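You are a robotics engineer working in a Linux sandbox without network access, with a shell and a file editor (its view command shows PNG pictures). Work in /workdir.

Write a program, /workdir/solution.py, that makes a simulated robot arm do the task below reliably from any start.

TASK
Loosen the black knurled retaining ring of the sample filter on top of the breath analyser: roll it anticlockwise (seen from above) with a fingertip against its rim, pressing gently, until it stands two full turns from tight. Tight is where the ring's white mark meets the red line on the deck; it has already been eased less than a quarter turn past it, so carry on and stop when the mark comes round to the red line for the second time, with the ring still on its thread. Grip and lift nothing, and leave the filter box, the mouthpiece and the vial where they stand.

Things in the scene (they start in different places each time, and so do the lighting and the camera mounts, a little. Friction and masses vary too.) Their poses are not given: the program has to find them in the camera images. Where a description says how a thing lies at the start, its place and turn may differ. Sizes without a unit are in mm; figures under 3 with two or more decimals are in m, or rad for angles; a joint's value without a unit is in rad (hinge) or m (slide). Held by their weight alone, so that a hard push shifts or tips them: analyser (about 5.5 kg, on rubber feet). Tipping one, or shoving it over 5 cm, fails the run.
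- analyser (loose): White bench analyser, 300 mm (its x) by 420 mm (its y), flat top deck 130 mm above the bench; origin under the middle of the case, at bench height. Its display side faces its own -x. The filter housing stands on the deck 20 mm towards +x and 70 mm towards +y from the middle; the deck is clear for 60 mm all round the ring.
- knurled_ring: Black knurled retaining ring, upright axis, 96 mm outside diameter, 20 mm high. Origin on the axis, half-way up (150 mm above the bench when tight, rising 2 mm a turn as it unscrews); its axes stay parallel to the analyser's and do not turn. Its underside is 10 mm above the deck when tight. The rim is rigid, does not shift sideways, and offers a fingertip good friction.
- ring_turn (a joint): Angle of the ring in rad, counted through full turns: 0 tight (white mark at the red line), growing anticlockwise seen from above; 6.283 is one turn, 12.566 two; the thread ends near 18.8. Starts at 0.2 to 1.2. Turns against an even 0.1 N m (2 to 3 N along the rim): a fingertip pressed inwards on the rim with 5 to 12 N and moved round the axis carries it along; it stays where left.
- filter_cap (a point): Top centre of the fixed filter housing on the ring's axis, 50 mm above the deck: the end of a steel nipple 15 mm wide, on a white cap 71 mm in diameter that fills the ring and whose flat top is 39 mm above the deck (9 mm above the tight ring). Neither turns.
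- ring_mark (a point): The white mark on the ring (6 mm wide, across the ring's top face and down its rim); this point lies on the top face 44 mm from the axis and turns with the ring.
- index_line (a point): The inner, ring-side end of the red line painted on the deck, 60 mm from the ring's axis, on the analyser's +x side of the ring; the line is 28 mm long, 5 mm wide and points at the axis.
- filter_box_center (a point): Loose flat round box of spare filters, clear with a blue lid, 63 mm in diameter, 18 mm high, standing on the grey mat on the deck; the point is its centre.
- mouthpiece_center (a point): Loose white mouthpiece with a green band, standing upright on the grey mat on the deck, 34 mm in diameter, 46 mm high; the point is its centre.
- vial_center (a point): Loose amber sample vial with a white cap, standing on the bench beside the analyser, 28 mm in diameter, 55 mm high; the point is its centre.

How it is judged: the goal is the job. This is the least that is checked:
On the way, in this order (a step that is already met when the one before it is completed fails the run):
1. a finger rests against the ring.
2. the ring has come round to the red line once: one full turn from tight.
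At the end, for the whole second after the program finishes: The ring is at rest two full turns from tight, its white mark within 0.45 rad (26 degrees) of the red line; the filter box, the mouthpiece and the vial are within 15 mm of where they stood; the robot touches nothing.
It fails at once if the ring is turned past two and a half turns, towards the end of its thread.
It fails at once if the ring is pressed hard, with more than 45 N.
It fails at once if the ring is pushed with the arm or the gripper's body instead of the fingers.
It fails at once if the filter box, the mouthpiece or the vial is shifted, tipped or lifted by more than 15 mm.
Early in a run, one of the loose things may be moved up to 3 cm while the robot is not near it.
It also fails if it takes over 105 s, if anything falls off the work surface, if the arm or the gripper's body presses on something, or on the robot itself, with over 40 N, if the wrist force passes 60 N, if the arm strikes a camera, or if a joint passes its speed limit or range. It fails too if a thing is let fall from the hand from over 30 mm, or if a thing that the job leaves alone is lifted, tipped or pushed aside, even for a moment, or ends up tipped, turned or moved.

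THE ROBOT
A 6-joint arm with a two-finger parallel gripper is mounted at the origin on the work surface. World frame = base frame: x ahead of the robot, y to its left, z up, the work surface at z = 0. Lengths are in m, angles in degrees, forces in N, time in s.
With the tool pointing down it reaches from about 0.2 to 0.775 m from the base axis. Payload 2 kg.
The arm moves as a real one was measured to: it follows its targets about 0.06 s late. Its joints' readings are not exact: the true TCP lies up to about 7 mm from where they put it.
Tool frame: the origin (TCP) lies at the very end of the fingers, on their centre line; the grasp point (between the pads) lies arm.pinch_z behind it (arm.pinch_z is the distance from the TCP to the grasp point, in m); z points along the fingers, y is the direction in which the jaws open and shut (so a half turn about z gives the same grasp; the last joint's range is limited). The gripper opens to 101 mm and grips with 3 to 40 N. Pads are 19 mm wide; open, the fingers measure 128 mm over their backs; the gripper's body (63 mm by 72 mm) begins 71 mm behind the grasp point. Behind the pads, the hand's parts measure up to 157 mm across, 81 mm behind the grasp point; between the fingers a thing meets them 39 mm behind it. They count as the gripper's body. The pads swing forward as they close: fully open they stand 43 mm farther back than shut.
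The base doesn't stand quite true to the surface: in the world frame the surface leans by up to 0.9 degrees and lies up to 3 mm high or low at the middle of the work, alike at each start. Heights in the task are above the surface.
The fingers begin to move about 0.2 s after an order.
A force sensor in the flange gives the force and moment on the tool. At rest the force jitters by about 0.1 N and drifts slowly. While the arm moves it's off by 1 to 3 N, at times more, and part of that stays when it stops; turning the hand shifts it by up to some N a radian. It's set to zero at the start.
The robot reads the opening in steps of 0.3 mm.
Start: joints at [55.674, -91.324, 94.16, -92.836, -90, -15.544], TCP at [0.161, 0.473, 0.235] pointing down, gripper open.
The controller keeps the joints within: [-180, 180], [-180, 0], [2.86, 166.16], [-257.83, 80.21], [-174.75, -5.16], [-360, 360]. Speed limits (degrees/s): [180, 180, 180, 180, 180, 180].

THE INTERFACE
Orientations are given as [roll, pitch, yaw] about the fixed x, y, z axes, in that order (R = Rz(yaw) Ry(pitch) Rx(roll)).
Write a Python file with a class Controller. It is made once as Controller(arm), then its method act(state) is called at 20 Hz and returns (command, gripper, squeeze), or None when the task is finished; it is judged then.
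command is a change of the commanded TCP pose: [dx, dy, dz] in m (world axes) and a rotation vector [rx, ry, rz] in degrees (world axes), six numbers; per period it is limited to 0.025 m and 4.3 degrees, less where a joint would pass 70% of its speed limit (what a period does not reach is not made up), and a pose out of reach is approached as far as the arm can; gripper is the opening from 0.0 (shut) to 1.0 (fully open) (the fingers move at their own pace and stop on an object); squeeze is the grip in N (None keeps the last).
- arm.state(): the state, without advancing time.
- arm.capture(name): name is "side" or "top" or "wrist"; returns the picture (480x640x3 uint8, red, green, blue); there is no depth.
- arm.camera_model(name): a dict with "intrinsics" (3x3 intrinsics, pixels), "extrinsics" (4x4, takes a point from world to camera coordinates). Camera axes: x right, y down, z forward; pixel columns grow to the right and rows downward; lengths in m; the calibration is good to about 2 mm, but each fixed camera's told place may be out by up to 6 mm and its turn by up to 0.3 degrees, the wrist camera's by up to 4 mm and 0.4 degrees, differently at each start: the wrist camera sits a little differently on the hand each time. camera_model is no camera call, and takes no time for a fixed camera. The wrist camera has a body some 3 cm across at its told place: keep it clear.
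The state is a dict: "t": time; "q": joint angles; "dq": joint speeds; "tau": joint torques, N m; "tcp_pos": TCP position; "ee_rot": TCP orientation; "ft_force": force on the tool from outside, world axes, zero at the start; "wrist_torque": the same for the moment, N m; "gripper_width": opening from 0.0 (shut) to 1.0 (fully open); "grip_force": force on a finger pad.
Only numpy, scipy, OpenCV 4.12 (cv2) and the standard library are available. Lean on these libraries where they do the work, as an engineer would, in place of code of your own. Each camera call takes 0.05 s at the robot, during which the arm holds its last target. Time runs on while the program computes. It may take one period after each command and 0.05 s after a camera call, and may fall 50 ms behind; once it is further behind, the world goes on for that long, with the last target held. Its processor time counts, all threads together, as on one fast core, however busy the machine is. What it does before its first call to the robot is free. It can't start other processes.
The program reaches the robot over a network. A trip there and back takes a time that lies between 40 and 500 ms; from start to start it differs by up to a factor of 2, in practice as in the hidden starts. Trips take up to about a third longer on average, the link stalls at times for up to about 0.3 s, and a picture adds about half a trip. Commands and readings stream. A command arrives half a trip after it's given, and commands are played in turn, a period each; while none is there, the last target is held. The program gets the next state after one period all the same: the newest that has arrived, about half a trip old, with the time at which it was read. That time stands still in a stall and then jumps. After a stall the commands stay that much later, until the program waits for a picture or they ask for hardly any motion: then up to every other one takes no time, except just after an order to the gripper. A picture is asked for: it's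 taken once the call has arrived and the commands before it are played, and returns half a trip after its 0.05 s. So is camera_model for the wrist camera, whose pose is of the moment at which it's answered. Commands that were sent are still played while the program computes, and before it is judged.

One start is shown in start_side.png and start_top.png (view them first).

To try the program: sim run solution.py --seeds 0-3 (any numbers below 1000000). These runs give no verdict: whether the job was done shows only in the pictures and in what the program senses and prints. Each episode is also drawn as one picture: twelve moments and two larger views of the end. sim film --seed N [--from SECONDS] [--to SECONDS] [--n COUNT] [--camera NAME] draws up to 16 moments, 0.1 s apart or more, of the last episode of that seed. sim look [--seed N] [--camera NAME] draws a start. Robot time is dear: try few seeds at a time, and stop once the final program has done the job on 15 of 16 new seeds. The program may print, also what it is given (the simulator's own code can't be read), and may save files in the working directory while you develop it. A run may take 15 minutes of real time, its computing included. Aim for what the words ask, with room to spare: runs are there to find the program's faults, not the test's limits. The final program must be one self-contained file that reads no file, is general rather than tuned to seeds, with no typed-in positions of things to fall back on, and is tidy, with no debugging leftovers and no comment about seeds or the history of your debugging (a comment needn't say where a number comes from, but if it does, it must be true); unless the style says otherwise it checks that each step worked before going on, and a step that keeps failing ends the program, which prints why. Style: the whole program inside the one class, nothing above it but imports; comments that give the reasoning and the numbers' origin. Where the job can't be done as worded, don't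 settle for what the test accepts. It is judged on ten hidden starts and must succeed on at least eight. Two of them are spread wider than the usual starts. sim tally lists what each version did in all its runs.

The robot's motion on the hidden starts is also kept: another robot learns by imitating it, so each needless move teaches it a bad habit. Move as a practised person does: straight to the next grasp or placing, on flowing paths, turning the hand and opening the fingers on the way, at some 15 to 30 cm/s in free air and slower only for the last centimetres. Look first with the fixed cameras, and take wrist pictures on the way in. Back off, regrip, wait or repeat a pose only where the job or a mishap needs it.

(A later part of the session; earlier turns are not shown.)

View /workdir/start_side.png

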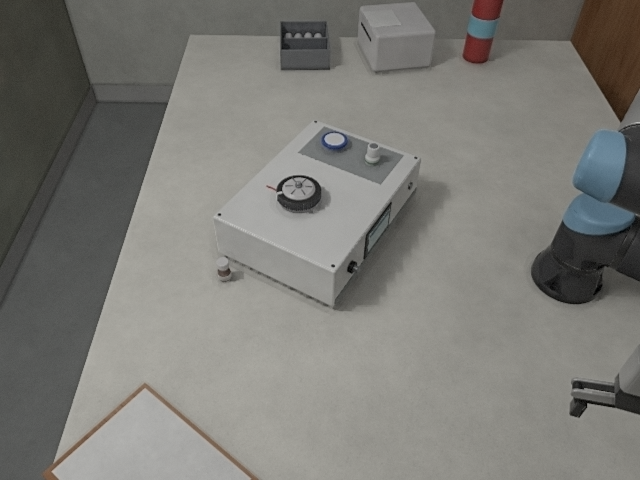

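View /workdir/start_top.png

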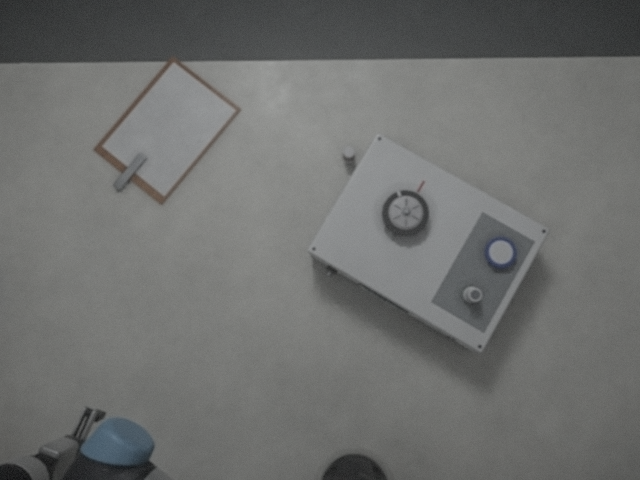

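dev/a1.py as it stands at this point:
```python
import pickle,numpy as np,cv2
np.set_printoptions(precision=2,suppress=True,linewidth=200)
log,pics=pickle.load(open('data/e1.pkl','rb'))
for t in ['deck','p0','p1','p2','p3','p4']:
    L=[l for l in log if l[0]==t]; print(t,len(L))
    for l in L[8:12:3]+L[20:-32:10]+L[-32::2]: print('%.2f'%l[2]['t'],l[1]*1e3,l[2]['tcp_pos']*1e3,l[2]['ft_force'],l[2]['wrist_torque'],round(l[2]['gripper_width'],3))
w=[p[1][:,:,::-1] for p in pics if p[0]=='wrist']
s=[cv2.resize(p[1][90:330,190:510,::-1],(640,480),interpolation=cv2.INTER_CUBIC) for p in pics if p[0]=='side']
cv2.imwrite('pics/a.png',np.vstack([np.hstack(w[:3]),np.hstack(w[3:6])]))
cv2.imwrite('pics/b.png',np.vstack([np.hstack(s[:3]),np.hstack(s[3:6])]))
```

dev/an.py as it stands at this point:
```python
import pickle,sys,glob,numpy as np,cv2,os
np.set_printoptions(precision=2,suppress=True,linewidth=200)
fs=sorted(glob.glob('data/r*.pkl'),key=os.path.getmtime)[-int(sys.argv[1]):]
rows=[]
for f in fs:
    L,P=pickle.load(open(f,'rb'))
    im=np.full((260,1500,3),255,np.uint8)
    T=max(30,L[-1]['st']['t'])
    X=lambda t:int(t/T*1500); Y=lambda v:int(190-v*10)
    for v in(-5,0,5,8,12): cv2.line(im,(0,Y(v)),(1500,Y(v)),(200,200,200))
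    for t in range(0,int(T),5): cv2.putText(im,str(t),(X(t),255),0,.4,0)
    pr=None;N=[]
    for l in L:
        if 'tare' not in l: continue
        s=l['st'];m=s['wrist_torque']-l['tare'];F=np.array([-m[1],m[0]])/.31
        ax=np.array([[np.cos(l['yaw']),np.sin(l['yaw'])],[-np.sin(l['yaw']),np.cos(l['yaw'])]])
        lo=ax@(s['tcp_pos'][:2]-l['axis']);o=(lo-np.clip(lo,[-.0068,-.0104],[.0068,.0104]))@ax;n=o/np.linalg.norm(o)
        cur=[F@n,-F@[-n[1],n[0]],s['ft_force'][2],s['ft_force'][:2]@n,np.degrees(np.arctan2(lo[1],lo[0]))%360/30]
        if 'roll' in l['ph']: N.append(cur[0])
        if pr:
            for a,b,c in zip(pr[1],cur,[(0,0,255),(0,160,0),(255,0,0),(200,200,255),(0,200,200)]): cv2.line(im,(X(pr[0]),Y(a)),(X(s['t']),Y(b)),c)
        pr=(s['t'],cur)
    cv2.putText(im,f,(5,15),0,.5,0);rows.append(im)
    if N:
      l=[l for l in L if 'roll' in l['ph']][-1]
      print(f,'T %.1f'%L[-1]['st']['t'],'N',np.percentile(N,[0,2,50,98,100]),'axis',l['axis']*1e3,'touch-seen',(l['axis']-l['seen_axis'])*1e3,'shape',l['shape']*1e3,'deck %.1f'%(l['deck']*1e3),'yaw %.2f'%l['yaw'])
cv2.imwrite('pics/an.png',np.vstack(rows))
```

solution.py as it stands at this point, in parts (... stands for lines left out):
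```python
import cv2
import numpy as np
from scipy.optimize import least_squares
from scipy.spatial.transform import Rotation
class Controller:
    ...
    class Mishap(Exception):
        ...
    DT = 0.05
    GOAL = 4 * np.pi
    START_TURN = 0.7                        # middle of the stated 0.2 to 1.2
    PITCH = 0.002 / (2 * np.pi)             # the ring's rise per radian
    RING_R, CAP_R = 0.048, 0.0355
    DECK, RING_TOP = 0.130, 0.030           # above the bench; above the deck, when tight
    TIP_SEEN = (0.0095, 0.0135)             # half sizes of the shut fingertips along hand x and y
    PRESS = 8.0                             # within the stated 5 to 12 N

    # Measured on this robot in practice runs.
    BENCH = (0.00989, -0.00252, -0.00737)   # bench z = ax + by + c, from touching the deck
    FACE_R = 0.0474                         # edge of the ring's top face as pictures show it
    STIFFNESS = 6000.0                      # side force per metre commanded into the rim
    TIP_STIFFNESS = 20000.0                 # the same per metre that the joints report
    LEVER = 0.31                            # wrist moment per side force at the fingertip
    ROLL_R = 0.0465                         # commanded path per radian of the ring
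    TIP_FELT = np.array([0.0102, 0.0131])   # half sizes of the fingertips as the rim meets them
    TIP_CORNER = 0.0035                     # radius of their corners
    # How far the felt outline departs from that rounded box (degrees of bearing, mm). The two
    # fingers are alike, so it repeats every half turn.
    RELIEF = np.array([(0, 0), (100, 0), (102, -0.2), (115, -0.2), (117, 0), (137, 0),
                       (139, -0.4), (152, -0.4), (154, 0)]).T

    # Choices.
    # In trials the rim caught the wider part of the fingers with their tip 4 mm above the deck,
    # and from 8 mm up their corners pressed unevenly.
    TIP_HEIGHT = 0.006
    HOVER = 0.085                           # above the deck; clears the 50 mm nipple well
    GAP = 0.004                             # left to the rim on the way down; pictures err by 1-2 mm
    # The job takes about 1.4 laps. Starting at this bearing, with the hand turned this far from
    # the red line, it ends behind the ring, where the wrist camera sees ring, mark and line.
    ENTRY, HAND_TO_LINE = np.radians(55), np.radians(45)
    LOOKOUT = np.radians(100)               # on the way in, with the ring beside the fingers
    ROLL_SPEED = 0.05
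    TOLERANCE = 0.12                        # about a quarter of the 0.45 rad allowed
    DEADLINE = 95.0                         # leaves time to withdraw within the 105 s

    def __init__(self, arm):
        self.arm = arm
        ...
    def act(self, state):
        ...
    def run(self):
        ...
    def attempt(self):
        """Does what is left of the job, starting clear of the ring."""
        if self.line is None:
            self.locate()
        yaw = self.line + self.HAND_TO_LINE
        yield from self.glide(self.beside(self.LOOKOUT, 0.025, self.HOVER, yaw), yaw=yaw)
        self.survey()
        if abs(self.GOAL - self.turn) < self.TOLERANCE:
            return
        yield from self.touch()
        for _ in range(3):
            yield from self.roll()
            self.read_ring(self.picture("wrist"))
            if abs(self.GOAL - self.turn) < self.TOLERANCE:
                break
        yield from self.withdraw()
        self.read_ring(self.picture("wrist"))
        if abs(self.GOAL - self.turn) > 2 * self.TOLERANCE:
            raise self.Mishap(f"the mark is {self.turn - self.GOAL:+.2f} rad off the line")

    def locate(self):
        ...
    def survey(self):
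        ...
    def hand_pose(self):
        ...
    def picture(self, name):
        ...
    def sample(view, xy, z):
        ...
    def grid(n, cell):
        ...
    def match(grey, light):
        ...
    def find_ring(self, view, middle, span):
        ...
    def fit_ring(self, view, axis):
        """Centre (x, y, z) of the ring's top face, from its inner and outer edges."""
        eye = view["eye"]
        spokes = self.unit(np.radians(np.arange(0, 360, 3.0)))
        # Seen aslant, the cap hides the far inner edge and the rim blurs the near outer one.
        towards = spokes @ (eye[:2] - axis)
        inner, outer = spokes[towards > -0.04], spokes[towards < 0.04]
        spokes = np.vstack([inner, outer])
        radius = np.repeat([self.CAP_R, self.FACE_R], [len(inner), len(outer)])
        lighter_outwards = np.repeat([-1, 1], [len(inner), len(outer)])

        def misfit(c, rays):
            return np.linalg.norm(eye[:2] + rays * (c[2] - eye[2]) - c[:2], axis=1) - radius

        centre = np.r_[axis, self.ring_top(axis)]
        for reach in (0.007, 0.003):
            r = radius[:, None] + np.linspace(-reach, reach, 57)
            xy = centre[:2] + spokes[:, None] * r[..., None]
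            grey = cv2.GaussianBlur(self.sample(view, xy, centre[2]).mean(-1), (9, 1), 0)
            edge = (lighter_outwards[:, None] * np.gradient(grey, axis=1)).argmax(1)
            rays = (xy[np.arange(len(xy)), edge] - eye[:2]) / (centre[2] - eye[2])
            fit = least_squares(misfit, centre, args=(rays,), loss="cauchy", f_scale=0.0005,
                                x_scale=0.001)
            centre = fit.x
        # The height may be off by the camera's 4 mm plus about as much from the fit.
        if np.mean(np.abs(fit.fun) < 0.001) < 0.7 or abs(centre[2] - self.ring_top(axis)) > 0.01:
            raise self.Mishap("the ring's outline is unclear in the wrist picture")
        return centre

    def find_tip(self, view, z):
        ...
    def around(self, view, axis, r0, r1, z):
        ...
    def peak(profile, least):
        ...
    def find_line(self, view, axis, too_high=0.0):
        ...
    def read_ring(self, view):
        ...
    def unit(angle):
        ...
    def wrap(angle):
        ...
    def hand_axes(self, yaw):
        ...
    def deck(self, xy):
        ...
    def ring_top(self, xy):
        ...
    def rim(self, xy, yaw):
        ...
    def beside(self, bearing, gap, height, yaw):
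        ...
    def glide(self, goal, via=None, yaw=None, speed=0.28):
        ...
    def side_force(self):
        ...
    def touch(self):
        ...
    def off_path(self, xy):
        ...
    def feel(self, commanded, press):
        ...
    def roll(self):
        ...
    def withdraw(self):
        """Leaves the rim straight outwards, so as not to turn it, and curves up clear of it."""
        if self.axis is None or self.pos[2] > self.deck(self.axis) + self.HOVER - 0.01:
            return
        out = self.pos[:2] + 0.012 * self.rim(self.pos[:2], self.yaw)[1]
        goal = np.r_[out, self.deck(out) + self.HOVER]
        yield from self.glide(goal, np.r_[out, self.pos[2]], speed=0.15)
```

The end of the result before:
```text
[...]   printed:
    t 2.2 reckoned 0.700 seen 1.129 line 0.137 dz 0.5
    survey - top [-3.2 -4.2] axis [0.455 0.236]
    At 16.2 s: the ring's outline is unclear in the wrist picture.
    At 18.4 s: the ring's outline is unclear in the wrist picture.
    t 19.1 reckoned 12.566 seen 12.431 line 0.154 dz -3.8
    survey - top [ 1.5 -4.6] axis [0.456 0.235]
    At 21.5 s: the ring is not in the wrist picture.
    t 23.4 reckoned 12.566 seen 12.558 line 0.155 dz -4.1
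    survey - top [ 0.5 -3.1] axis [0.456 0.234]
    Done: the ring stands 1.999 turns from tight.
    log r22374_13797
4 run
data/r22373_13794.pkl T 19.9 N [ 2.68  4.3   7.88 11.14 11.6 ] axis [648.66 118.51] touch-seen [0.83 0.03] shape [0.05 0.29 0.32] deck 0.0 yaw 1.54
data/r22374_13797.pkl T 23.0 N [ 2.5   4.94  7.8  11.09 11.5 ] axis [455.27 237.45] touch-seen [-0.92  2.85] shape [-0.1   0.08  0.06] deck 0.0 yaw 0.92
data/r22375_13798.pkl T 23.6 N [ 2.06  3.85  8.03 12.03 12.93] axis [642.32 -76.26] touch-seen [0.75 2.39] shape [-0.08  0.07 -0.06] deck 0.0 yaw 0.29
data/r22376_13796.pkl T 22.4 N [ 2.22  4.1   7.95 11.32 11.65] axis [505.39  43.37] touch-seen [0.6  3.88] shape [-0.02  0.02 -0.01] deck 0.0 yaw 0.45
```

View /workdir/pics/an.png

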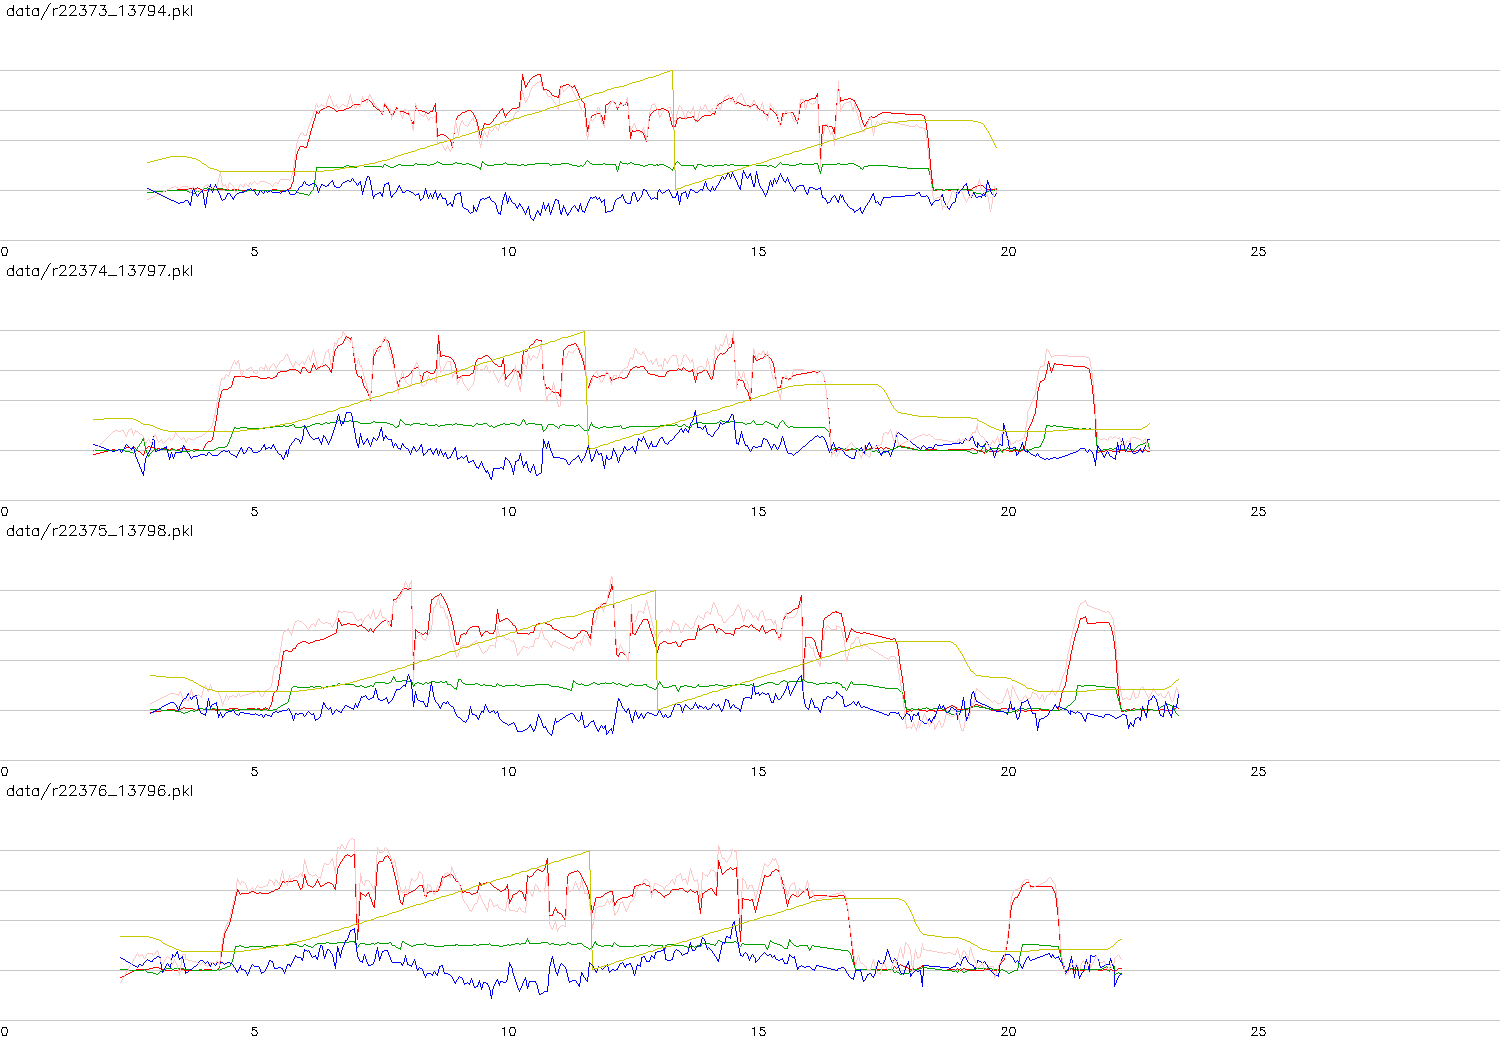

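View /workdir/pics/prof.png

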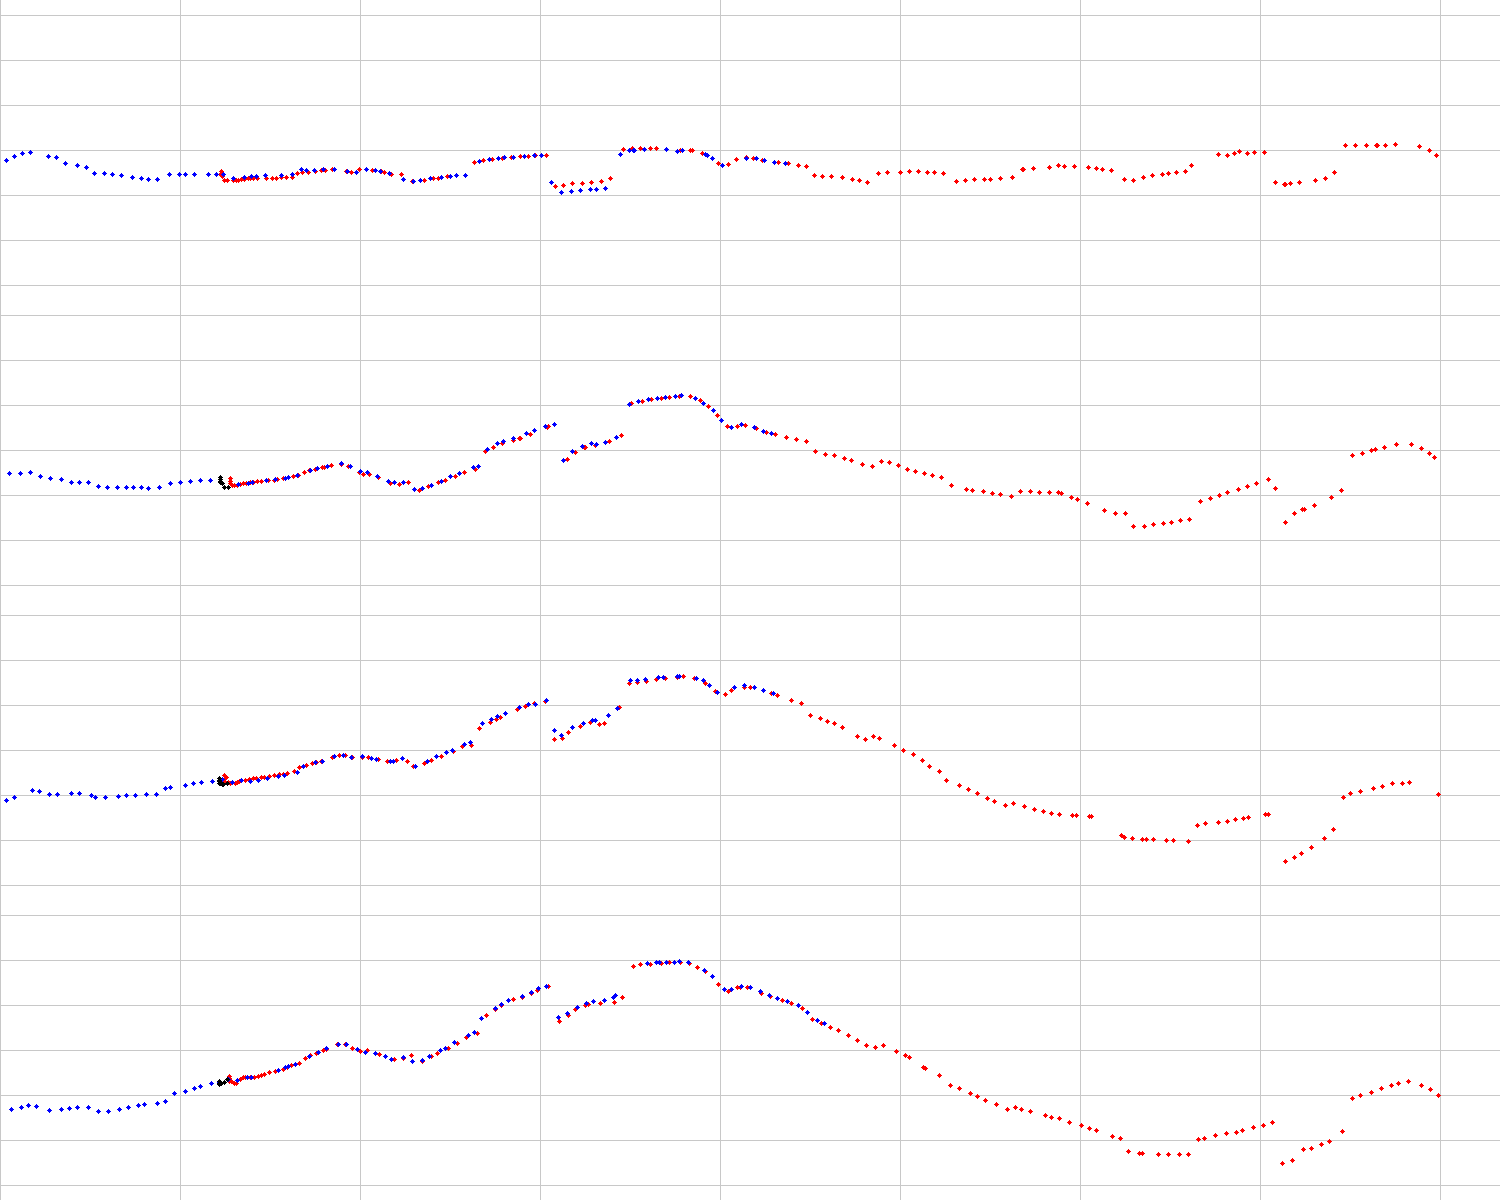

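```bash
cd /workdir; cat > dev/t4.py <<'E'
import sys; sys.path.insert(0,'.')
from solution import *
import pickle,glob
np.set_printoptions(precision=2,suppress=True,linewidth=200)
c=Controller.__new__(Controller);rows=[]
for f in sorted(glob.glob('data/r*')):
    L,P=pickle.load(open(f,'rb'));out=[]
    rows.append(np.hstack([p[1]['image'][:,:,::-1] for p in P[1:4]]))
    for k in (1,2,3):
        v=dict(P[k][1]);v['image']=v['image'].astype(np.float32); c.turn=float(P[k][4]['turn']); ax=c.find_ring(v,P[k][4]['axis'],.03)
        sp=c.unit(np.radians(np.arange(0,360,3.)));z=c.ring_top(ax)
        def edges(R0,sg,sp):
            st=np.linspace(-.006,.006,97); xy=ax+sp[:,None]*(R0+st)[:,None]
            g=c.sample(v,xy,z).mean(-1); sl=sg*np.gradient(cv2.GaussianBlur(g,(13,1),0),axis=1)
            return xy[np.arange(len(xy)),sl.argmax(1)]
        def circ(p):
            return least_squares(lambda x:np.linalg.norm(p-x[:2],axis=1)-x[2],[*ax,.04],loss='cauchy',f_scale=.0004,x_scale=.001)
        t=sp@(v['eye'][:2]-ax)
        fi=circ(edges(.0355,-1,sp[t>-.04])); fo=circ(edges(.048,1,sp[t<.04]))
        out.append('in %.2f %.2f out %.2f %.2f d %s'%(fi.x[2]*1e3,np.mean(abs(fi.fun)<.0007),fo.x[2]*1e3,np.mean(abs(fo.fun)<.0007),(fi.x-fo.x)[:2]*1e3))
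    print(' | '.join(out))
cv2.imwrite('pics/a.png',np.vstack(rows[:3]))
E
python3 dev/t4.py
```

View /workdir/pics/a.png

```text
in 35.47 1.00 out 47.63 1.00 d [ 0.63 -0.43] | in 33.38 0.84 out 47.64 0.88 d [-0.2  -0.12] | in 33.29 1.00 out 47.48 0.96 d [ 0.4  -0.28]
in 35.65 1.00 out 47.89 0.99 d [ 0.31 -0.7 ] | in 33.60 1.00 out 47.67 0.91 d [-0.25 -0.14] | in 33.55 1.00 out 47.94 0.97 d [ 0.09 -0.2 ]
in 35.23 1.00 out 47.08 1.00 d [-0.79 -1.01] | in 32.70 1.00 out 46.52 0.94 d [-0.41  0.07] | in 33.08 1.00 out 47.02 0.96 d [-0.47 -0.54]
in 35.44 1.00 out 47.28 0.96 d [-0.35 -0.95] | in 32.82 1.00 out 46.70 0.86 d [-0.33  0.16] | in 33.31 1.00 out 47.43 0.96 d [-0.23 -0.19]
```

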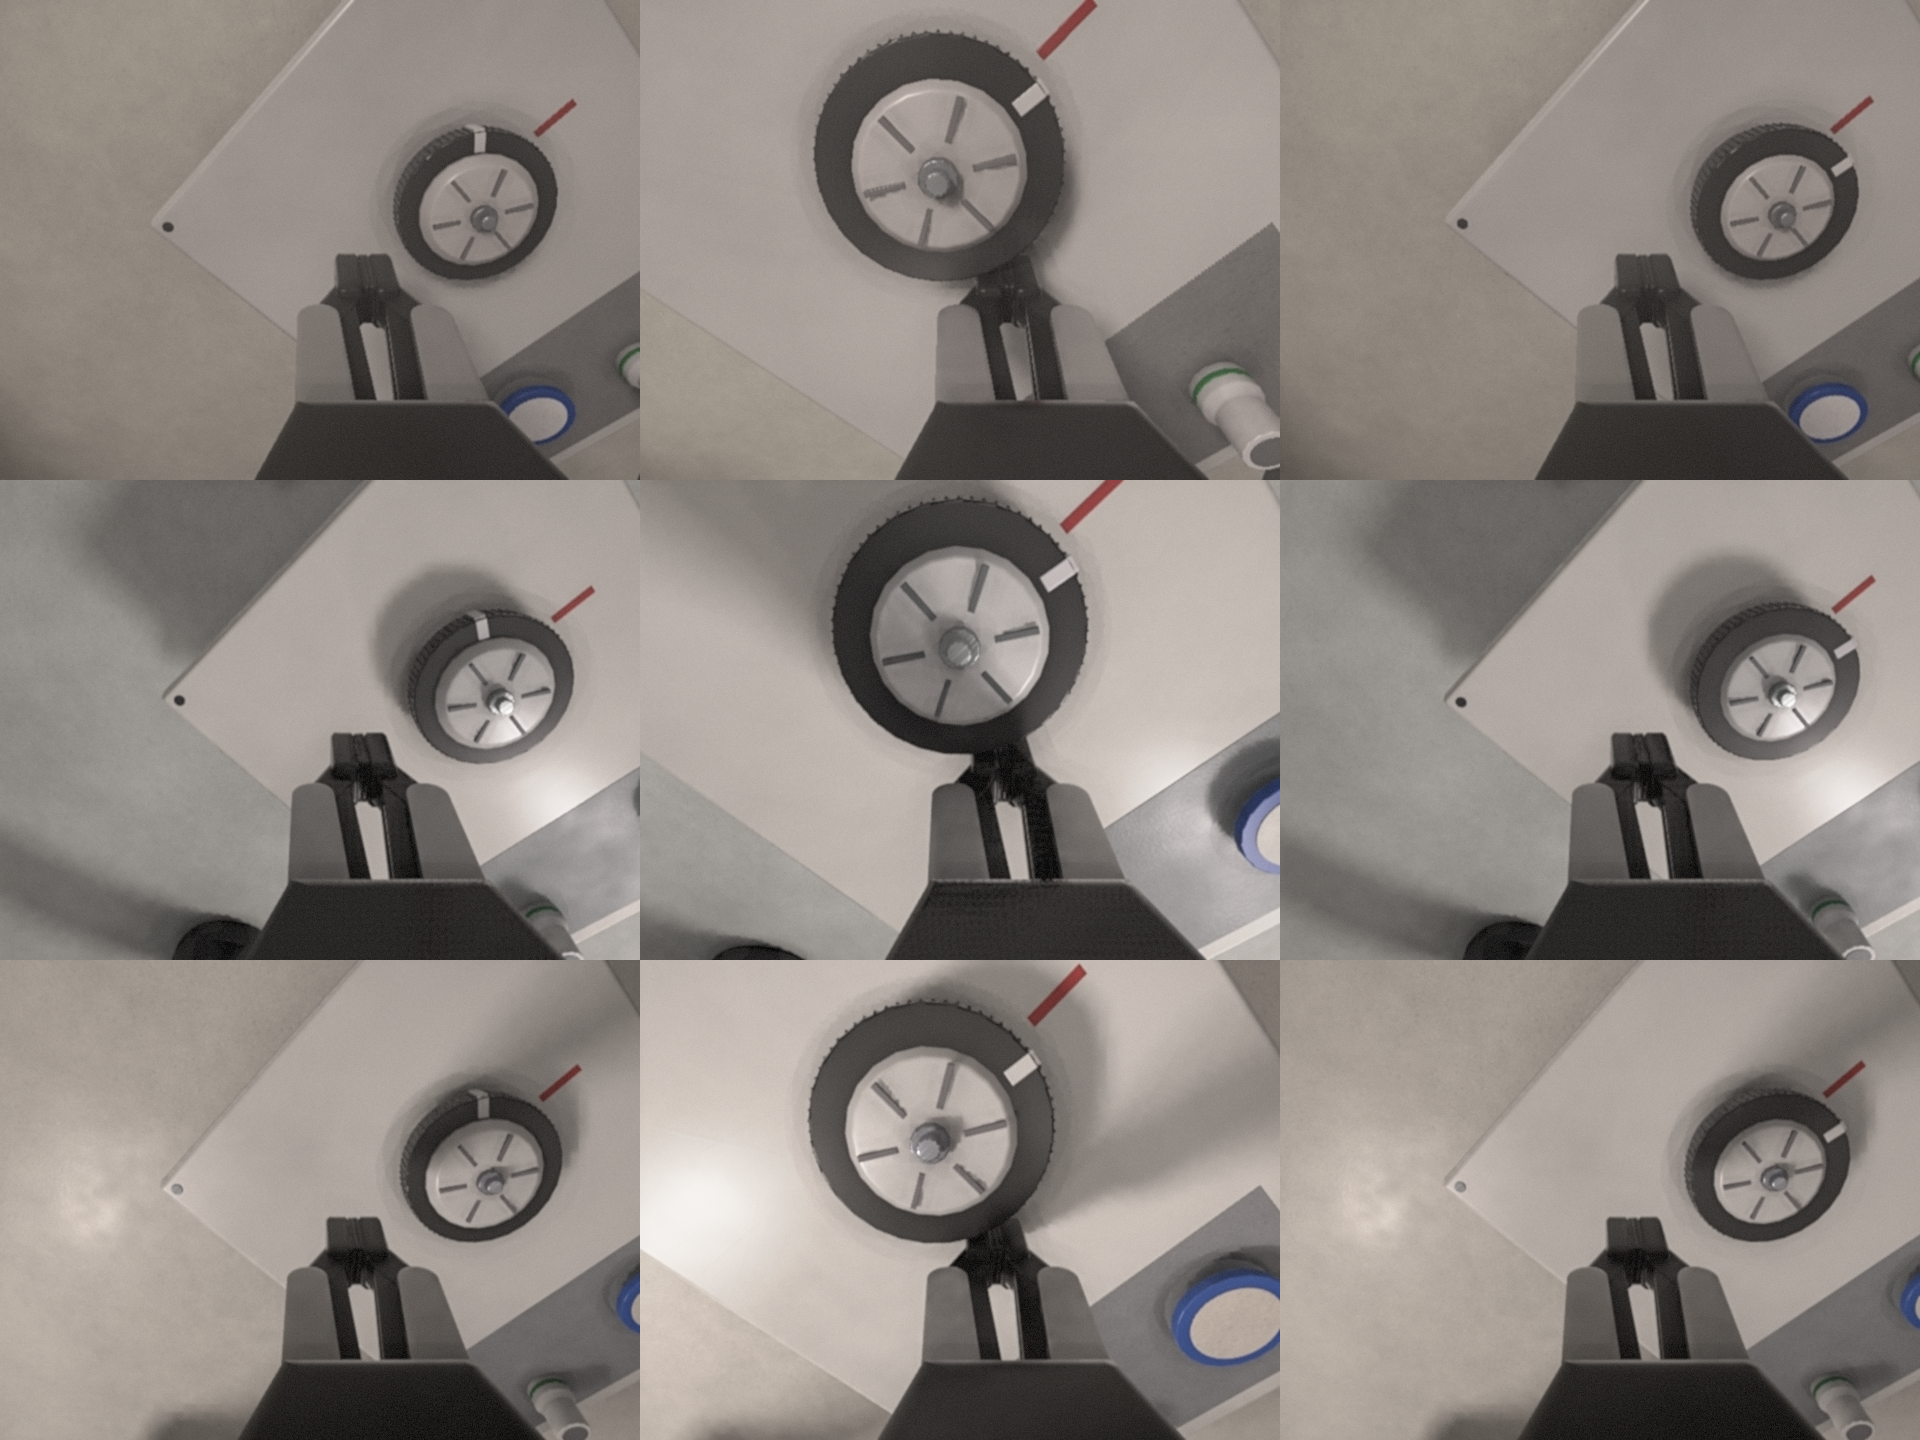

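```bash
cd /workdir; cat > dev/t5.py <<'E'
import sys; sys.path.insert(0,'.')
from solution import *
import pickle,glob
np.set_printoptions(precision=2,suppress=True,linewidth=200)
c=Controller.__new__(Controller);c.RELIEF=np.array([[0,90],[0,0]]);B=[];E=[];NN=[]
for f in sorted(glob.glob('data/r*')):
    L,P=pickle.load(open(f,'rb'))
    R=[l for l in L[:P[2][3]] if 'roll' in l['ph']]; c.axis=R[-1]['axis'];y=float(R[-1]['yaw']);H=[];e=[];b=[]
    for i,l in enumerate(R):
        if i<12: continue
        s=l['st'];m=s['wrist_torque']-l['tare'];F=np.array([-m[1],m[0]])/.31;p=s['tcp_pos'][:2]
        _,n,t=c.rim(p,y);tr=np.array([k['pos'][:2] for k in R[max(0,i-30):i]]);q=tr[abs((tr-p)@t).argmin()]
        e.append((c.rim(q,y)[0]+F@n/6000)*1e3);H.append(n);b.append((np.degrees(np.arctan2(*(q-c.axis)[::-1])-y))%180);NN.append(F@n)
    H=np.array(H);w=np.linalg.lstsq(np.c_[H,np.ones(len(H))],e,rcond=None)[0];E+=list(e-H@w[:2]);B+=b
B=np.array(B);E=np.array(E);NN=np.array(NN)
for a in range(0,180,3):
    k=(B>=a)&(B<a+3);print(a,'%.2f %.2f N %.1f'%(np.median(E[k]),E[k].std(),NN[k].mean()),end=' | ' if a%15<12 else '\n')
E
python3 dev/t5.py
```

```text
0 0.12 0.26 N 6.4 | 3 0.29 0.22 N 7.3 | 6 0.30 0.28 N 7.3 | 9 0.34 0.28 N 7.3 | 12 0.34 0.27 N 7.6
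15 0.32 0.29 N 7.6 | 18 0.33 0.28 N 7.8 | 21 0.18 0.32 N 7.2 | 24 0.12 0.26 N 7.4 | 27 0.12 0.27 N 7.5
30 0.09 0.29 N 7.5 | 33 0.04 0.27 N 7.6 | 36 0.16 0.31 N 8.3 | 39 0.17 0.21 N 8.8 | 42 0.17 0.21 N 8.7
45 0.05 0.14 N 9.3 | 48 -0.02 0.14 N 9.1 | 51 0.01 0.12 N 8.9 | 54 -0.09 0.13 N 8.7 | 57 -0.11 0.09 N 8.2
60 -0.06 0.10 N 7.7 | 63 -0.10 0.10 N 7.8 | 66 -0.10 0.13 N 7.7 | 69 -0.10 0.14 N 7.8 | 72 -0.05 0.18 N 8.3
75 -0.09 0.25 N 8.8 | 78 -0.07 0.19 N 8.5 | 81 -0.06 0.23 N 8.6 | 84 -0.17 0.24 N 8.4 | 87 -0.13 0.28 N 8.6
90 -0.06 0.24 N 8.3 | 93 -0.22 0.27 N 8.0 | 96 -0.07 0.23 N 8.0 | 99 -0.29 0.34 N 7.6 | 102 -0.27 0.29 N 7.7
105 -0.26 0.29 N 7.9 | 108 -0.24 0.29 N 8.0 | 111 -0.22 0.30 N 8.0 | 114 -0.24 0.24 N 7.5 | 117 0.13 0.35 N 8.6
120 0.28 0.17 N 9.8 | 123 0.36 0.17 N 9.8 | 126 0.43 0.13 N 9.9 | 129 0.46 0.11 N 10.3 | 132 0.54 0.07 N 10.0
135 0.66 0.48 N 9.6 | 138 -0.26 0.37 N 6.1 | 141 -0.33 0.12 N 6.7 | 144 -0.24 0.08 N 6.6 | 147 -0.27 0.10 N 6.4
150 -0.34 0.09 N 5.9 | 153 0.37 0.41 N 7.6 | 156 0.55 0.21 N 9.1 | 159 0.61 0.23 N 9.3 | 162 0.62 0.24 N 9.5
165 0.62 0.25 N 10.0 | 168 0.57 0.26 N 9.7 | 171 0.45 0.35 N 8.9 | 174 0.43 0.32 N 8.5 | 177 0.10 0.27 N 6.8
```

```bash
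cd /workdir; python3 - <<'E'
s=open('solution.py').read()
def rep(a,b):
    global s
    assert s.count(a)==1,a
    s=s.replace(a,b)
rep('''np.array([(0, 0), (100, 0), (102, -0.2), (115, -0.2), (117, 0), (137, 0),
                       (139, -0.4), (152, -0.4), (154, 0)]).T''','''np.array([(0, 0.1), (5, 0.3), (18, 0.3), (24, 0.1), (42, 0.1), (57, -0.1),
                       (96, -0.1), (102, -0.25), (114, -0.25), (119, 0.3), (136, 0.5),
                       (139, -0.15), (151, -0.15), (154, 0.45), (165, 0.6), (174, 0.4)]).T''')
rep("ROLL_R = 0.0465 ","ROLL_R = 0.047  ")
rep('''    STIFFNESS = 6000.0 ''','''    CAP_TAPER = 0.55                        # the cap's edge shrinks by this per unit the ring rises
    STIFFNESS = 6000.0 ''')
rep("        radius = np.repeat([self.CAP_R, self.FACE_R]","        cap = self.CAP_R - self.CAP_TAPER * self.PITCH * self.turn\n        radius = np.repeat([cap, self.FACE_R]")
rep("np.radians(100)   ","np.radians(115)   ")
rep("self.LOOKOUT, 0.025,","self.LOOKOUT, 0.03,")
rep("self.pos[:2] + 0.012 *","self.pos[:2] + 0.01 *")
open('solution.py','w').write(s)
E
mv data/r* old/; python3 dev/mk.py; sim run dev/logged.py --seeds 13-16 | grep -v drawn; python3 dev/an.py 4
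cat > dev/pp.py <<'E'
import pickle,glob,cv2,numpy as np,os,sys
rows=[]
for f in sorted(glob.glob('data/r*.pkl'),key=os.path.getmtime)[-int(sys.argv[1]):]:
    L,P=pickle.load(open(f,'rb')); rows.append(np.hstack([cv2.resize(p[1]['image'][:,:,::-1],(480,360)) for p in (P[1],P[2],P[-1])]))
cv2.imwrite('pics/a.png',np.vstack(rows))
E
python3 dev/pp.py 4
```

View /workdir/pics/an.png

View /workdir/pics/a.png

```text
seed 13: ran (20.13 s)
  peaks (forces smoothed over 0.04 s; joint_speed as a share of its limit): {'wrist_N': 10.61, 'joint_speed': 0.2}
  printed:
    t 2.6 reckoned 0.700 seen 0.321 line 0.033 dz 1.3
    survey - top [-7.6 -3.2] axis [0.542 0.125]
    t 17.5 reckoned 12.566 seen 12.572 line 0.036 dz 0.3
    t 18.8 reckoned 12.572 seen 12.576 line 0.038 dz 0.9
    Done: the ring stands 2.002 turns from tight.
    log r22470_17453
seed 14: ran (21.05 s)
  peaks (forces smoothed over 0.04 s; joint_speed as a share of its limit): {'wrist_N': 10.8, 'joint_speed': 0.22}
  printed:
    t 3.6 reckoned 0.700 seen 0.849 line -0.206 dz -1.9
    survey - top [-1.  -3.3] axis [ 0.643 -0.101]
    t 18.3 reckoned 12.566 seen 12.572 line -0.208 dz -0.2
    t 19.7 reckoned 12.572 seen 12.577 line -0.208 dz 0.2
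    Done: the ring stands 2.002 turns from tight.
    log r22468_17456
seed 15: ran (20.69 s)
  peaks (forces smoothed over 0.04 s; joint_speed as a share of its limit): {'wrist_N': 11.0, 'joint_speed': 0.2}
  printed:
    t 3.1 reckoned 0.700 seen 0.435 line -0.186 dz -0.0
    survey - top [-3.2 -2.9] axis [0.627 0.037]
    t 18.0 reckoned 12.566 seen 12.575 line -0.192 dz 1.1
    t 19.3 reckoned 12.575 seen 12.585 line -0.192 dz 1.7
    Done: the ring stands 2.003 turns from tight.
    log r22471_17457
seed 16: ran (20.84 s)
  peaks (forces smoothed over 0.04 s; joint_speed as a share of its limit): {'wrist_N': 10.59, 'joint_speed': 0.22}
  printed:
    t 3.1 reckoned 0.700 seen 0.369 line -0.159 dz 0.8
    survey - top [0.6 4.3] axis [0.545 0.036]
    t 18.1 reckoned 12.566 seen 12.576 line -0.160 dz 1.0
    t 19.4 reckoned 12.576 seen 12.579 line -0.161 dz 1.3
    Done: the ring stands 2.002 turns from tight.
    log r22468_17458
4 run
data/r22468_17458.pkl T 19.1 N [ 2.39  3.12  8.22 10.24 11.19] axis [544.38  37.93] touch-seen [-0.25  1.58] shape [-0.01  0.02  0.  ] deck 0.0 yaw 0.64
data/r22468_17456.pkl T 19.2 N [ 2.53  4.24  8.07  9.58 12.52] axis [ 642.83 -100.45] touch-seen [-0.14  0.83] shape [-0.03  0.13 -0.08] deck 0.0 yaw 0.60
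data/r22470_17453.pkl T 18.4 N [ 2.28  4.96  8.12 10.17 11.18] axis [542.5  125.23] touch-seen [0.11 0.46] shape [0.01 0.08 0.01] deck 0.0 yaw 0.84
data/r22471_17457.pkl T 18.9 N [ 2.27  4.86  8.14 10.25 12.46] axis [626.5   38.97] touch-seen [-0.25  1.85] shape [-0.04  0.09  0.05] deck 0.0 yaw 0.62
```

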